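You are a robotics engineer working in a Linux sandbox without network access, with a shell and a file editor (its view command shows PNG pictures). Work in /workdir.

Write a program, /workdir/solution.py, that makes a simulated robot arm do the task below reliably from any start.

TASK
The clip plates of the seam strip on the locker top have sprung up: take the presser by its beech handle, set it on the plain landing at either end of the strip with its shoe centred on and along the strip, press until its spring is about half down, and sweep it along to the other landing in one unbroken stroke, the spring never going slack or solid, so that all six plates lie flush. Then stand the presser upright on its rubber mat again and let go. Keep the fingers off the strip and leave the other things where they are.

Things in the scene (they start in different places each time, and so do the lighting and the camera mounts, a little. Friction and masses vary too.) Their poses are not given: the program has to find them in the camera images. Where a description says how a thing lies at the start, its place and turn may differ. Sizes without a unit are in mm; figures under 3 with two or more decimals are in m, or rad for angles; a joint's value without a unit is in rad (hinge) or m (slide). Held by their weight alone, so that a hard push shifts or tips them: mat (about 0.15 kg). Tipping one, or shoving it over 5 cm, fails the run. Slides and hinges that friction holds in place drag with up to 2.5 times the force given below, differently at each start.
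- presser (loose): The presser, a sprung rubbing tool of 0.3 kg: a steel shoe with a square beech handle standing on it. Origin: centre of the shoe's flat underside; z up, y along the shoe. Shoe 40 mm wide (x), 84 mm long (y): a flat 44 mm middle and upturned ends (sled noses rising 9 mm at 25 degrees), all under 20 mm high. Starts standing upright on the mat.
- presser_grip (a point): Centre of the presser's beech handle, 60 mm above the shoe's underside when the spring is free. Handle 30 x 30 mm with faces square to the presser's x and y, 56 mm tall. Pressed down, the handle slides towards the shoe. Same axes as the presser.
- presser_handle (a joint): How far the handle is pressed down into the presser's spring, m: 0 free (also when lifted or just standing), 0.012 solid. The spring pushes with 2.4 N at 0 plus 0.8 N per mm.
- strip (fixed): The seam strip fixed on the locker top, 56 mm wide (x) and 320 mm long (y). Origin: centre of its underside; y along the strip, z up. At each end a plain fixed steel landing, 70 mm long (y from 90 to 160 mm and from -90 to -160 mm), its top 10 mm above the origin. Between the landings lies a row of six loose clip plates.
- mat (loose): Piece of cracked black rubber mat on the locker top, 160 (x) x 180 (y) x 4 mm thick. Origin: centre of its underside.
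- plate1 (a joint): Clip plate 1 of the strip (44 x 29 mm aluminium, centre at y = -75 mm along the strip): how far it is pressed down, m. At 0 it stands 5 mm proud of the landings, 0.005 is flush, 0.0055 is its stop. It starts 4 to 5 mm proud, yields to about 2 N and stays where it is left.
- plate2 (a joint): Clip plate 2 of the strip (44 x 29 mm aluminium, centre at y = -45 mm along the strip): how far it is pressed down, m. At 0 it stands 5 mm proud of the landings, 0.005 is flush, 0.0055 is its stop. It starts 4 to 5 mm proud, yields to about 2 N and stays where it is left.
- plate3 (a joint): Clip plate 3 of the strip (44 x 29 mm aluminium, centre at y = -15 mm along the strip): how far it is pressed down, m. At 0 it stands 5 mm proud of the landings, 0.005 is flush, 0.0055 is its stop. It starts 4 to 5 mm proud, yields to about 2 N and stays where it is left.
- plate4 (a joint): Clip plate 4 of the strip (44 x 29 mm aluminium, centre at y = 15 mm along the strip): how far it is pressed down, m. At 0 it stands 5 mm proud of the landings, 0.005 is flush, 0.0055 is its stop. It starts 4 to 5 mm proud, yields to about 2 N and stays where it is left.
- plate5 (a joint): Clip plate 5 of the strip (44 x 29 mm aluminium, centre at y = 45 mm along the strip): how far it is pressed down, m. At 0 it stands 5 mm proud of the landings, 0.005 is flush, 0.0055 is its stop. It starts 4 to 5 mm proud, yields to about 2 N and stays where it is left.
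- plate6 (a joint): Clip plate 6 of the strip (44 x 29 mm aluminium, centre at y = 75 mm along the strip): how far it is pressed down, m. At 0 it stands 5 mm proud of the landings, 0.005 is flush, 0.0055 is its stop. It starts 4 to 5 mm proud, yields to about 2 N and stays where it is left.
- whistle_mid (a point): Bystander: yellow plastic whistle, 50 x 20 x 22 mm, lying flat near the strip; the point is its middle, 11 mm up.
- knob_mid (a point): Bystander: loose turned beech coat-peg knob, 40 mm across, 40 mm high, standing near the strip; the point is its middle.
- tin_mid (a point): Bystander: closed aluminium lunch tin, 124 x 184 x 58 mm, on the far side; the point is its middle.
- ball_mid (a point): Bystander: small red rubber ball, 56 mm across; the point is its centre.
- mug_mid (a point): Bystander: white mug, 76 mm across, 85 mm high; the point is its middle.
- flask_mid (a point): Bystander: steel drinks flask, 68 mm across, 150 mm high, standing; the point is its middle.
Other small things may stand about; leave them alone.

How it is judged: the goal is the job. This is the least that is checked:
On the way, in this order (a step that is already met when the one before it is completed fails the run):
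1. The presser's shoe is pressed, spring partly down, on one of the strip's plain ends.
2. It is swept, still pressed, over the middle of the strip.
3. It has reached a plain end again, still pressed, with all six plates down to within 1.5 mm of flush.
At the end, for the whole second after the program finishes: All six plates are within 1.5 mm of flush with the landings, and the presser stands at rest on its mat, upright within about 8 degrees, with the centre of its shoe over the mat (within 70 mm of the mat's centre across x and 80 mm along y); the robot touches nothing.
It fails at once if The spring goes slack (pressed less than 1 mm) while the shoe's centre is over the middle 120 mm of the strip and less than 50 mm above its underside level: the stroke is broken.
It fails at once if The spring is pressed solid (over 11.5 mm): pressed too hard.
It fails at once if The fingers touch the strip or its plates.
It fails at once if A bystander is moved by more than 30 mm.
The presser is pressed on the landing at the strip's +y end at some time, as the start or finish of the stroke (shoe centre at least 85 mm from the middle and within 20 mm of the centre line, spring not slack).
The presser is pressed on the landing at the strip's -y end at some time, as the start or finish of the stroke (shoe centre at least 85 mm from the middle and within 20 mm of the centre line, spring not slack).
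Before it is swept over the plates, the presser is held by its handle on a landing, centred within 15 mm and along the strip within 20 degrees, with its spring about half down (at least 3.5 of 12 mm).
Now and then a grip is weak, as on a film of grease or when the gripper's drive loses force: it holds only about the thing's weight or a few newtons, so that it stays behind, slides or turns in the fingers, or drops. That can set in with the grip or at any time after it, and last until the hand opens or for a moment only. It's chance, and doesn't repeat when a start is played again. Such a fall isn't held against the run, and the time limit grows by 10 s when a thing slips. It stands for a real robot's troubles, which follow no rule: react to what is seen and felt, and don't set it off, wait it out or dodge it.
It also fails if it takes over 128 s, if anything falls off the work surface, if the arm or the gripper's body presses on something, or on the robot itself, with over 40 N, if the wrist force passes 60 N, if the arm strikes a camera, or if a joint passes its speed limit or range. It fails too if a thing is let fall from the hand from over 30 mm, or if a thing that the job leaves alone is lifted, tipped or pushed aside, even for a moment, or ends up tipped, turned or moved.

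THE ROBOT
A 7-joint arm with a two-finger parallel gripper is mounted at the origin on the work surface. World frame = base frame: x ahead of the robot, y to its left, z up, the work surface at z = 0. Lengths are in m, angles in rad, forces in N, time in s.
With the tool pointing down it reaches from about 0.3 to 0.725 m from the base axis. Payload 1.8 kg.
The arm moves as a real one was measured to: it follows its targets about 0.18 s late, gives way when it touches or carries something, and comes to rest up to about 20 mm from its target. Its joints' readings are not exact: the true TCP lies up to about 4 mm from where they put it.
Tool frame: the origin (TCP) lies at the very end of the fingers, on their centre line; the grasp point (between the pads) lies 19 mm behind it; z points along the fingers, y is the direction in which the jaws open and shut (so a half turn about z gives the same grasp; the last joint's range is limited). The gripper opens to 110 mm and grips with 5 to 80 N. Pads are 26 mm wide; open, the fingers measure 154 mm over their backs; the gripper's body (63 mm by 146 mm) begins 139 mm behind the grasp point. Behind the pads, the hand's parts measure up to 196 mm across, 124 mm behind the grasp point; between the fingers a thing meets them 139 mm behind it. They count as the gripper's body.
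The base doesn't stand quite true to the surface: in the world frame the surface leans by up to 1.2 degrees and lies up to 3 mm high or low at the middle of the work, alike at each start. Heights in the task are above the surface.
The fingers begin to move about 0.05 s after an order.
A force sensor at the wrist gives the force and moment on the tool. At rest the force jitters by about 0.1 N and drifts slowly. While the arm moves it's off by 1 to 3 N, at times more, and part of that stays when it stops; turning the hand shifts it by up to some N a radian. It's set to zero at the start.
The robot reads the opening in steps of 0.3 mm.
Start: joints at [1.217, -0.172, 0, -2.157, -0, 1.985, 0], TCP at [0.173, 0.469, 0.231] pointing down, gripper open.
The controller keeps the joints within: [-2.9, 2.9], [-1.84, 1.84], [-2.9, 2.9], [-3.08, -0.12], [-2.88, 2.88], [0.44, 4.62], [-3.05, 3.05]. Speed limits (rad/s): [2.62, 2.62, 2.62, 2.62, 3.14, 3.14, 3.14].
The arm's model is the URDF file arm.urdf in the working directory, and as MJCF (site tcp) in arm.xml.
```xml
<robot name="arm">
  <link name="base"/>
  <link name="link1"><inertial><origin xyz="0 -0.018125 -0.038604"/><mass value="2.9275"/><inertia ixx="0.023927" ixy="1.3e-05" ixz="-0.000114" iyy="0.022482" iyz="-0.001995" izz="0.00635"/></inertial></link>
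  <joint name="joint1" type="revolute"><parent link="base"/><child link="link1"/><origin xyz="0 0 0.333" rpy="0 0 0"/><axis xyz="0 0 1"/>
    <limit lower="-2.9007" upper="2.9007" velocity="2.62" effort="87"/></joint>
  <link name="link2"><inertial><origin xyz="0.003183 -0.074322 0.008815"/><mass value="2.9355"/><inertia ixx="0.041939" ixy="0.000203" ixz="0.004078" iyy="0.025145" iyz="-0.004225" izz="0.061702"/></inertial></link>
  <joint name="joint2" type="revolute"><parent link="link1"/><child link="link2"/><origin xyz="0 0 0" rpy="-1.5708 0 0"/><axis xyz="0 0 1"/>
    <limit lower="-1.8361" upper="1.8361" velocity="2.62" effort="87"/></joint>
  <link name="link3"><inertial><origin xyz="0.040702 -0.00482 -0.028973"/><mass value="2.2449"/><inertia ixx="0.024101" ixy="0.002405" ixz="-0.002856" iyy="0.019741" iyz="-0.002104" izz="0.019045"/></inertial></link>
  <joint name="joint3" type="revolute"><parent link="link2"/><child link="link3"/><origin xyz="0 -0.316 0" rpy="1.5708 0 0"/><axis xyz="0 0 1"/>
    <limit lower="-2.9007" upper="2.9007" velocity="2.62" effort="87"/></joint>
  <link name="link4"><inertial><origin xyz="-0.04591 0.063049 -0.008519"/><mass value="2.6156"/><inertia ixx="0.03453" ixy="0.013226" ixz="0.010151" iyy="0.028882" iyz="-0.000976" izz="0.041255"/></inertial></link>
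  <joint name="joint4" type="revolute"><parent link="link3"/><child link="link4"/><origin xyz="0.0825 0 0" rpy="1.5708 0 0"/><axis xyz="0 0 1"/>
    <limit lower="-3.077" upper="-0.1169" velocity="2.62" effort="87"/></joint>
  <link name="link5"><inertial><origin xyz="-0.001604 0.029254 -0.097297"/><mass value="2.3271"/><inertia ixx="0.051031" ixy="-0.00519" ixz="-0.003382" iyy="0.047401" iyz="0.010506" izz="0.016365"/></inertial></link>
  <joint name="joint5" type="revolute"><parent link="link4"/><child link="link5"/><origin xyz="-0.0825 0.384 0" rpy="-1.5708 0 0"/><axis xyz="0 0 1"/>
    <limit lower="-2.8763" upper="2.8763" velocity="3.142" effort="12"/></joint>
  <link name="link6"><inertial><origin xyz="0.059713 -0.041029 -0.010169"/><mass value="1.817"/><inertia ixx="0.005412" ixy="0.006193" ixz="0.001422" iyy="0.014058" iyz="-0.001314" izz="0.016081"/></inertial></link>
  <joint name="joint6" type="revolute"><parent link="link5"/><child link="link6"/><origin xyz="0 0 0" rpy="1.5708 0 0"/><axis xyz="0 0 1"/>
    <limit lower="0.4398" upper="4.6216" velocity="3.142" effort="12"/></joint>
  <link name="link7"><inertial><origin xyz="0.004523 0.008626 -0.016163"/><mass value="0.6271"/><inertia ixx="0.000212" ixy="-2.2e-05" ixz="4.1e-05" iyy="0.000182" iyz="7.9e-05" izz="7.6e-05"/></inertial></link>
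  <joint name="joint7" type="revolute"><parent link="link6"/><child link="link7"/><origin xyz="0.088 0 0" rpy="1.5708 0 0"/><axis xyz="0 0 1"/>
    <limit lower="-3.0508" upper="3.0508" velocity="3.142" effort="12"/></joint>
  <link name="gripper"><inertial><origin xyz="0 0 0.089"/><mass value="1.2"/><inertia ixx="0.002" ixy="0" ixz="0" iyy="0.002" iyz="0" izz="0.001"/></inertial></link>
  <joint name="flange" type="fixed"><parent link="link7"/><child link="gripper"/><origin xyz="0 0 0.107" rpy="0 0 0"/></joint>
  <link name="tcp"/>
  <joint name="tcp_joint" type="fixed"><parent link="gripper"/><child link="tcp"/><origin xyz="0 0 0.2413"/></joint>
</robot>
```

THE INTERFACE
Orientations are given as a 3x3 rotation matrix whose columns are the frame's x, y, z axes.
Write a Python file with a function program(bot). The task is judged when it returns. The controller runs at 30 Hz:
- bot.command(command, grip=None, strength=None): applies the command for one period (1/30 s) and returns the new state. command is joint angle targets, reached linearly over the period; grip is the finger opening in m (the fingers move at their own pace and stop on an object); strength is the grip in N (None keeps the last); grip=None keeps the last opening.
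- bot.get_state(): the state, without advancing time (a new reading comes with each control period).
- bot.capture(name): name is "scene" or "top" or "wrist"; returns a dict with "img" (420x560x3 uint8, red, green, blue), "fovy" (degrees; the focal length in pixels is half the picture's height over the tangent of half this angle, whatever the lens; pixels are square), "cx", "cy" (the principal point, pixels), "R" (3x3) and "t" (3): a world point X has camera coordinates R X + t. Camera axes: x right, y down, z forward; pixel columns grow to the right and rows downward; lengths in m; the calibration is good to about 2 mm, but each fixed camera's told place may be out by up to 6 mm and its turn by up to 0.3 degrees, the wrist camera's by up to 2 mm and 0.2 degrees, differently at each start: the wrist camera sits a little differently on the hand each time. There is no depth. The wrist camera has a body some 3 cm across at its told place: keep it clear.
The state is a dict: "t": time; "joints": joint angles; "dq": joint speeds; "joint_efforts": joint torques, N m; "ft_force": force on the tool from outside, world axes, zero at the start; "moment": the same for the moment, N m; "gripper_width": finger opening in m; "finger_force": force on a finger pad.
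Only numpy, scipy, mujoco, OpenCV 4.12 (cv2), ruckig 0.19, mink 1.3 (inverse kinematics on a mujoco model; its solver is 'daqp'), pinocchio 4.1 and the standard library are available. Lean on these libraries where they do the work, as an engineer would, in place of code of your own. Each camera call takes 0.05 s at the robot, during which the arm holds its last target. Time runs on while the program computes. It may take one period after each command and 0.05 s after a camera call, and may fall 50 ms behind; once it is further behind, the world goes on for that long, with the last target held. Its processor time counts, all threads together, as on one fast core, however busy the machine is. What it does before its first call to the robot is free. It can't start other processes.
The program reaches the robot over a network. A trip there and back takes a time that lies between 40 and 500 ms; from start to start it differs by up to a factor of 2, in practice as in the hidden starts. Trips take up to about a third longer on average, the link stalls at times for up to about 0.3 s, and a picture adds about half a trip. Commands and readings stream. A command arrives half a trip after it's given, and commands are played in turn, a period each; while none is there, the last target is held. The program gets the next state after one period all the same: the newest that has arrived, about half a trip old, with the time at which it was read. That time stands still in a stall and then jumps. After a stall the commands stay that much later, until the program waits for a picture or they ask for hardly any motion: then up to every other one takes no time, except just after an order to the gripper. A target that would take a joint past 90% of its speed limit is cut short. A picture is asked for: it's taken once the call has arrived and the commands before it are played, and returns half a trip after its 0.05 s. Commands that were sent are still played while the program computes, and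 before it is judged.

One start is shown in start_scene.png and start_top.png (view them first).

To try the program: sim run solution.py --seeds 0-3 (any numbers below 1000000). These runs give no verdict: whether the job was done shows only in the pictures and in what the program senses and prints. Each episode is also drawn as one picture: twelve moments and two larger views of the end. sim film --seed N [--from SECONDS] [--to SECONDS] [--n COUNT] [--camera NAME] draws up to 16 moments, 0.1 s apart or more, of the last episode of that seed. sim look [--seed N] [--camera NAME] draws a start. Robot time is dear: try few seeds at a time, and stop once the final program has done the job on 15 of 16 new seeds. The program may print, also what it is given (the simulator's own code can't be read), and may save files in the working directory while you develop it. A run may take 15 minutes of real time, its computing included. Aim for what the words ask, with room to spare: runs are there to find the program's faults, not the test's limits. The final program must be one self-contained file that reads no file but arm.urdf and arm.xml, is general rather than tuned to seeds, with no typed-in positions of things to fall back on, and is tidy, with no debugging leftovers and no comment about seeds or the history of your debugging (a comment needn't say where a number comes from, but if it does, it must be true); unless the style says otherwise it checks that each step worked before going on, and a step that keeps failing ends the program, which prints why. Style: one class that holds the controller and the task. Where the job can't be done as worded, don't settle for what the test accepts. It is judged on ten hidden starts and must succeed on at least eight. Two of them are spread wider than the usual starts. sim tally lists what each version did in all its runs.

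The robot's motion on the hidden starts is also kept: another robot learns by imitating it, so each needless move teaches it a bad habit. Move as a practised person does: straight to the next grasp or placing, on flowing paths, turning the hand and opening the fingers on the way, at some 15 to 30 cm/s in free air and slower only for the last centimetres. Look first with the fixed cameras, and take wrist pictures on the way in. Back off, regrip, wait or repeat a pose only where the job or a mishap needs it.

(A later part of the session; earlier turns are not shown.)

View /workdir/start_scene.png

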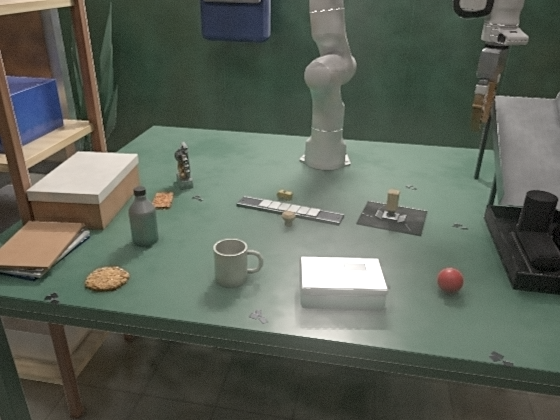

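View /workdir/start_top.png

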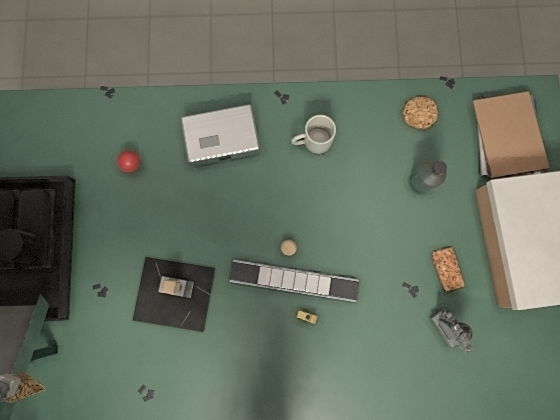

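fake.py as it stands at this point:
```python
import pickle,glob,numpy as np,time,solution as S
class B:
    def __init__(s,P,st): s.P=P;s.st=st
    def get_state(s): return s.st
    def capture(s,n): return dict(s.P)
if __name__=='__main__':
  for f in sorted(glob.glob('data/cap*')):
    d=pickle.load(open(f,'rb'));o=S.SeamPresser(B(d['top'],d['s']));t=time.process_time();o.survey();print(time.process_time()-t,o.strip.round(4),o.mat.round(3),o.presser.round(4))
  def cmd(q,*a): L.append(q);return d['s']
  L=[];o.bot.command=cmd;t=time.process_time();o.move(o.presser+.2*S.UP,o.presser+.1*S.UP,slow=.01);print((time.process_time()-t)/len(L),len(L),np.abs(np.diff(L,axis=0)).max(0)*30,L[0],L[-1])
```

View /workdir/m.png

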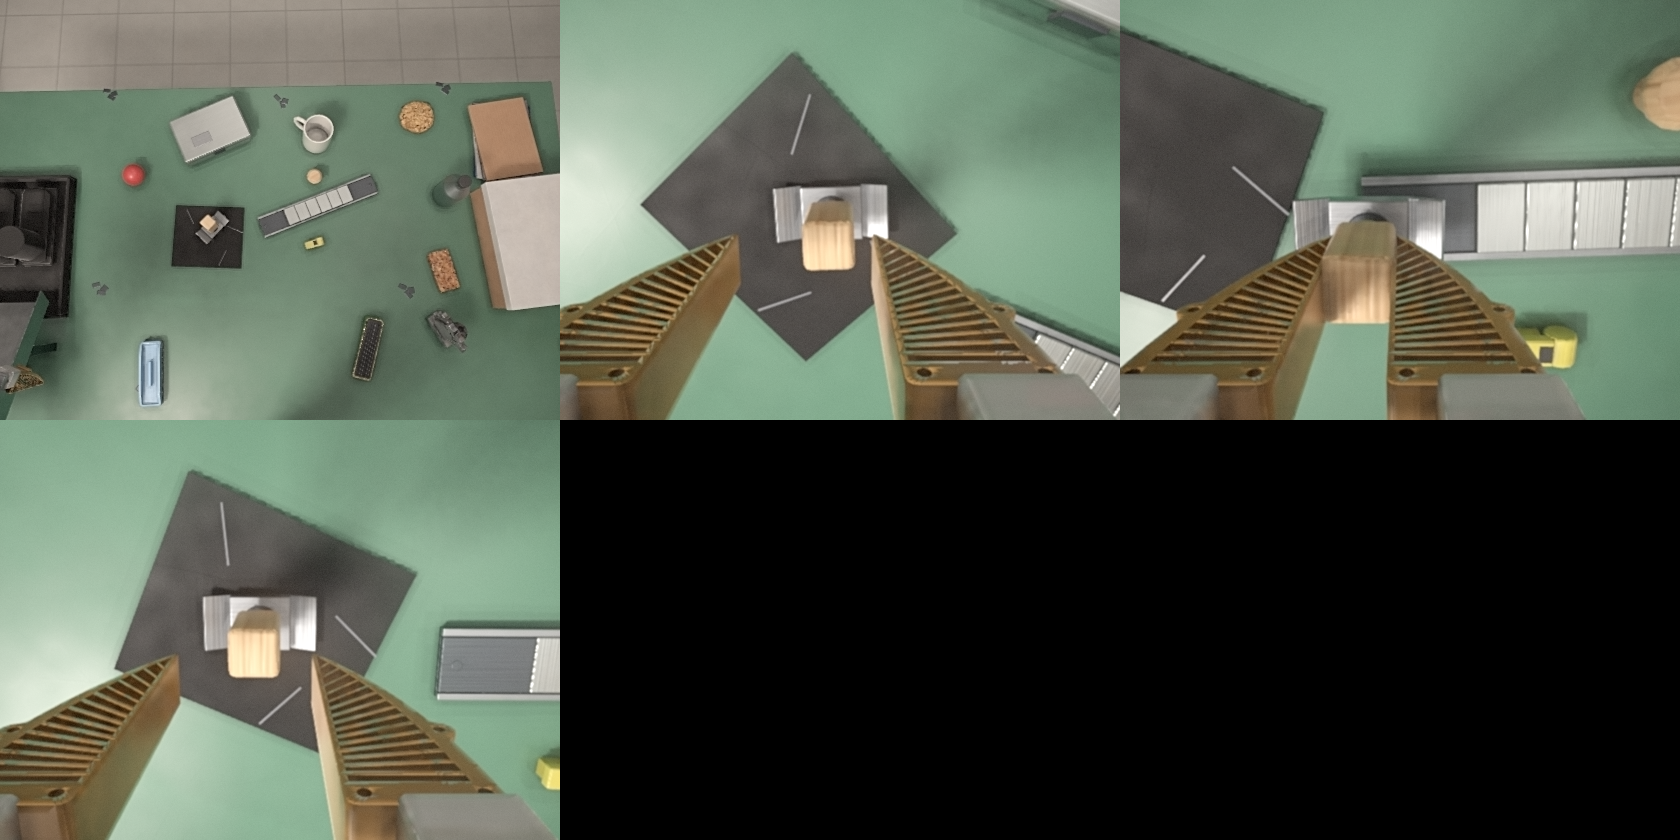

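View /workdir/pics/film_7_1.png

```bash
cd /workdir; sim film --seed 1 --from 8 --to 14 --n 12 --camera wrist; for s in $(seq 8 31); do sim look --seed $s --camera top >/dev/null; done; ls pics | tr '\n' ' '
```

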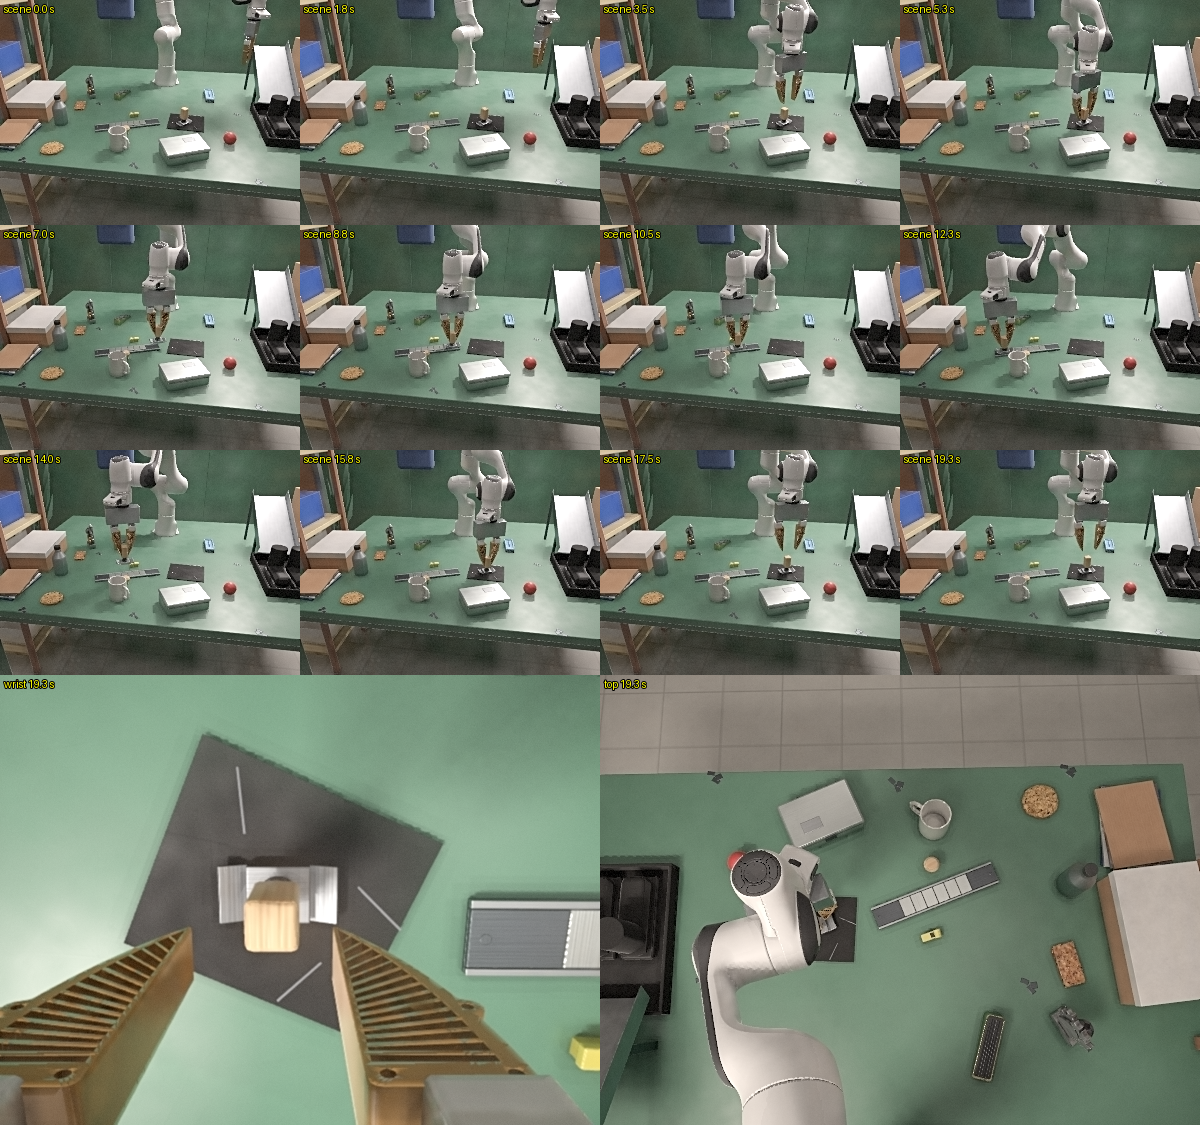

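```text
picture: /workdir/pics/part_0_1.png
film_6_0.png film_6_1.png film_7_1.png look_1.png look_10.png look_11.png look_12.png look_13.png look_14.png look_15.png look_16.png look_17.png look_18.png look_19.png look_2.png look_20.png look_21.png look_22.png look_23.png look_24.png look_25.png look_26.png look_27.png look_28.png look_29.png look_3.png look_30.png look_31.png look_32.png look_33.png look_34.png look_4.png look_5.png look_6.png look_7.png look_8.png look_9.png part_0_1.png
```

View /workdir/pics/part_0_1.png

```bash
cd /workdir; cat > t7.py <<'E'
from fake import *
import cv2,sys
d=pickle.load(open(sorted(glob.glob('data/cap*'))[0],'rb'));ims=[]
ids=list(range(1,9))+list(range(11,35)) if len(sys.argv)<2 else range(int(sys.argv[1]),int(sys.argv[2]))
for i in ids:
    c=dict(d['top'],img=np.ascontiguousarray(cv2.imread(f'pics/look_{i}.png')[:,:,::-1]));o=S.SeamPresser(B(c,d['s']))
    try:o.survey()
    except S.Failure as e: print(i,e);continue
    p=o.look('top');k=1.25;im=cv2.resize(c['img'],None,fx=k,fy=k,interpolation=cv2.INTER_CUBIC)
    print(i,o.strip.round(3),o.mat.round(3),o.presser.round(3))
    for e,x in((S.STRIP_EDGES,o.strip),(S.PRESSER_EDGES,o.presser),(S.outline([((80,-90,0),(80,90,0)),((-80,90,0),(80,90,0))]),o.mat)):
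        R=np.array([[np.cos(x[3]),-np.sin(x[3]),0],[np.sin(x[3]),np.cos(x[3]),0],[0,0,1]])
        for u in o.project(p,e[0]@R.T+x[:3]):im[int((u[1]+.5)*k),int((u[0]+.5)*k)]=(255,0,0)
    ims.append(im[180:460,80:570])
while len(ims)%4:ims.append(ims[0]*0)
cv2.imwrite('m.png',np.vstack([np.hstack(ims[i:i+4]) for i in range(0,len(ims),4)])[:,:,::-1])
E
python t7.py
```

View /workdir/m.png

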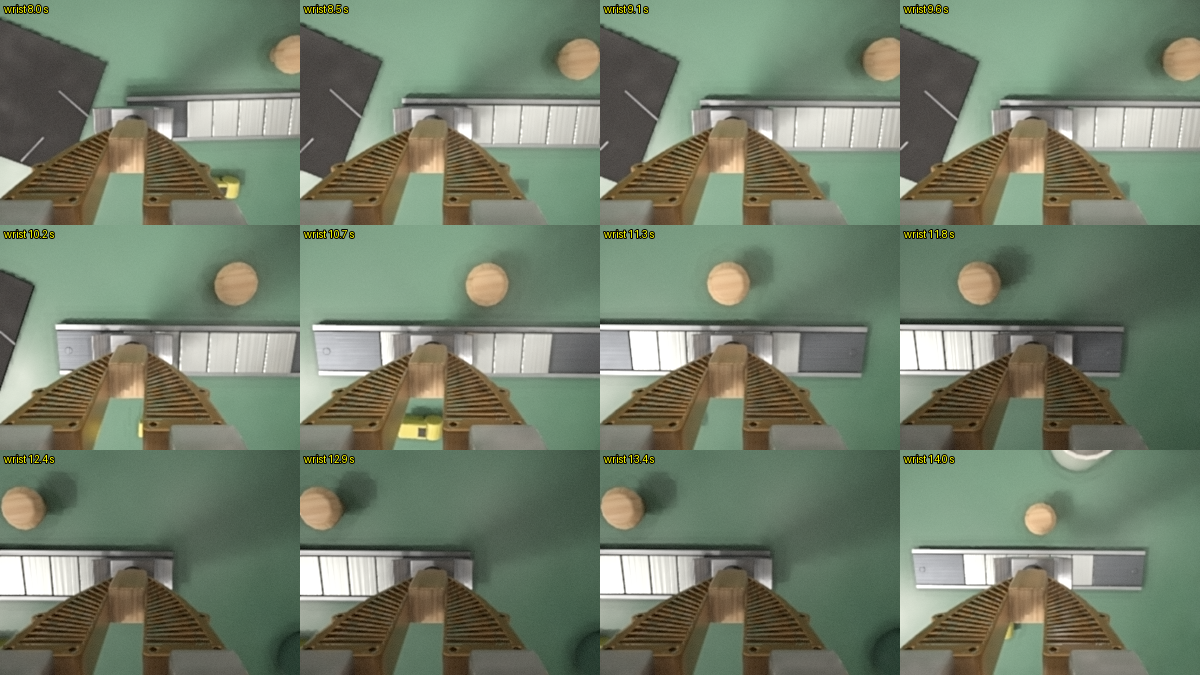

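```text
1 [ 0.491 -0.013 -0.    -0.403] [0.445 0.38  0.008 0.105] [0.442 0.415 0.008 1.53 ]
2 [ 0.61  -0.13  -0.001  0.357] [ 0.535  0.16   0.006 -0.035] [0.556 0.145 0.006 0.793]
3 [ 0.578 -0.125 -0.001 -0.368] [ 0.425  0.17   0.005 -0.314] [ 0.46   0.195  0.005 -0.322]
4 [ 0.505 -0.222 -0.002  0.02 ] [ 0.39   0.31   0.007 -0.244] [0.403 0.298 0.007 1.06 ]
5 [ 0.669 -0.134 -0.001 -0.373] [ 0.57   0.115  0.005 -0.244] [0.575 0.102 0.005 1.512]
6 [ 0.659 -0.096 -0.    -0.183] [ 0.335  0.355  0.007 -0.244] [ 0.295  0.366  0.007 -0.166]
7 [ 0.415 -0.05  -0.001 -0.129] [ 0.5    0.34   0.007 -0.105] [0.48  0.32  0.007 1.43 ]
8 [ 0.518 -0.053 -0.001 -0.268] [0.5   0.27  0.007 0.175] [ 0.51   0.28   0.007 -1.115]
11 [ 0.458 -0.14  -0.002  0.184] [ 0.545  0.205  0.006 -0.105] [0.57  0.247 0.006 1.309]
12 [ 0.637 -0.069 -0.     0.223] [0.545 0.225 0.006 0.244] [0.587 0.241 0.006 0.355]
13 [ 0.542 -0.042 -0.    -0.332] [0.51  0.265 0.007 0.175] [0.503 0.302 0.007 1.278]
14 [ 0.452 -0.152 -0.002 -0.39 ] [ 0.45   0.31   0.007 -0.244] [ 0.438  0.295  0.007 -1.382]
15 [ 0.612 -0.103 -0.001 -0.292] [ 0.54   0.245  0.007 -0.244] [ 0.585  0.26   0.007 -0.348]
16 [ 0.693  0.022  0.001 -0.206] [ 0.52   0.295  0.007 -0.314] [ 0.506  0.281  0.007 -0.14 ]
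17 [ 0.674 -0.12  -0.001  0.244] [0.595 0.31  0.007 0.105] [ 0.581  0.33   0.007 -0.475]
18 [ 0.558 -0.154 -0.001 -0.402] [ 0.595  0.185  0.006 -0.105] [0.593 0.16  0.006 0.426]
19 [ 0.539 -0.054 -0.    -0.122] [0.4   0.31  0.007 0.244] [0.399 0.34  0.007 0.754]
20 [ 0.578 -0.059 -0.    -0.145] [0.51  0.24  0.006 0.035] [ 0.504  0.253  0.006 -1.001]
21 [ 0.609 -0.13  -0.001 -0.382] [0.48  0.125 0.005 0.035] [ 0.496  0.144  0.005 -0.615]
22 [ 0.525 -0.044 -0.    -0.375] [0.39  0.335 0.007 0.035] [ 0.395  0.336  0.007 -0.959]
23 [ 0.479 -0.192 -0.002  0.   ] [0.625 0.18  0.006 0.244] [0.641 0.151 0.006 0.032]
24 [ 0.673 -0.016  0.    -0.343] [ 0.535  0.19   0.006 -0.244] [0.557 0.202 0.006 1.04 ]
25 [ 0.639 -0.032  0.     0.11 ] [0.43  0.325 0.007 0.175] [ 0.435  0.313  0.007 -0.767]
26 [ 0.535 -0.106 -0.001 -0.356] [ 0.52   0.185  0.006 -0.244] [0.515 0.199 0.006 0.65 ]
27 [ 0.559 -0.181 -0.002 -0.043] [ 0.47   0.2    0.006 -0.314] [0.474 0.198 0.006 1.465]
28 [ 0.633 -0.142 -0.001 -0.101] [0.47  0.13  0.005 0.175] [0.486 0.144 0.005 1.369]
29 [ 0.586 -0.129 -0.001  0.128] [ 0.605  0.18   0.006 -0.244] [0.643 0.188 0.006 0.046]
30 [ 0.474 -0.086 -0.001 -0.183] [ 0.61   0.18   0.006 -0.244] [0.623 0.211 0.006 0.771]
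31 [ 0.586 -0.07  -0.    -0.405] [0.34  0.27  0.006 0.244] [ 0.309  0.306  0.006 -0.923]
32 [ 0.585 -0.128 -0.001 -0.188] [ 0.455  0.18   0.006 -0.035] [0.452 0.188 0.006 1.521]
33 [ 0.488 -0.181 -0.002  0.08 ] [ 0.615  0.255  0.007 -0.244] [ 0.589  0.227  0.007 -1.027]
34 [ 0.587 -0.228 -0.002 -0.069] [ 0.45   0.2    0.006 -0.244] [ 0.477  0.223  0.006 -1.225]
```

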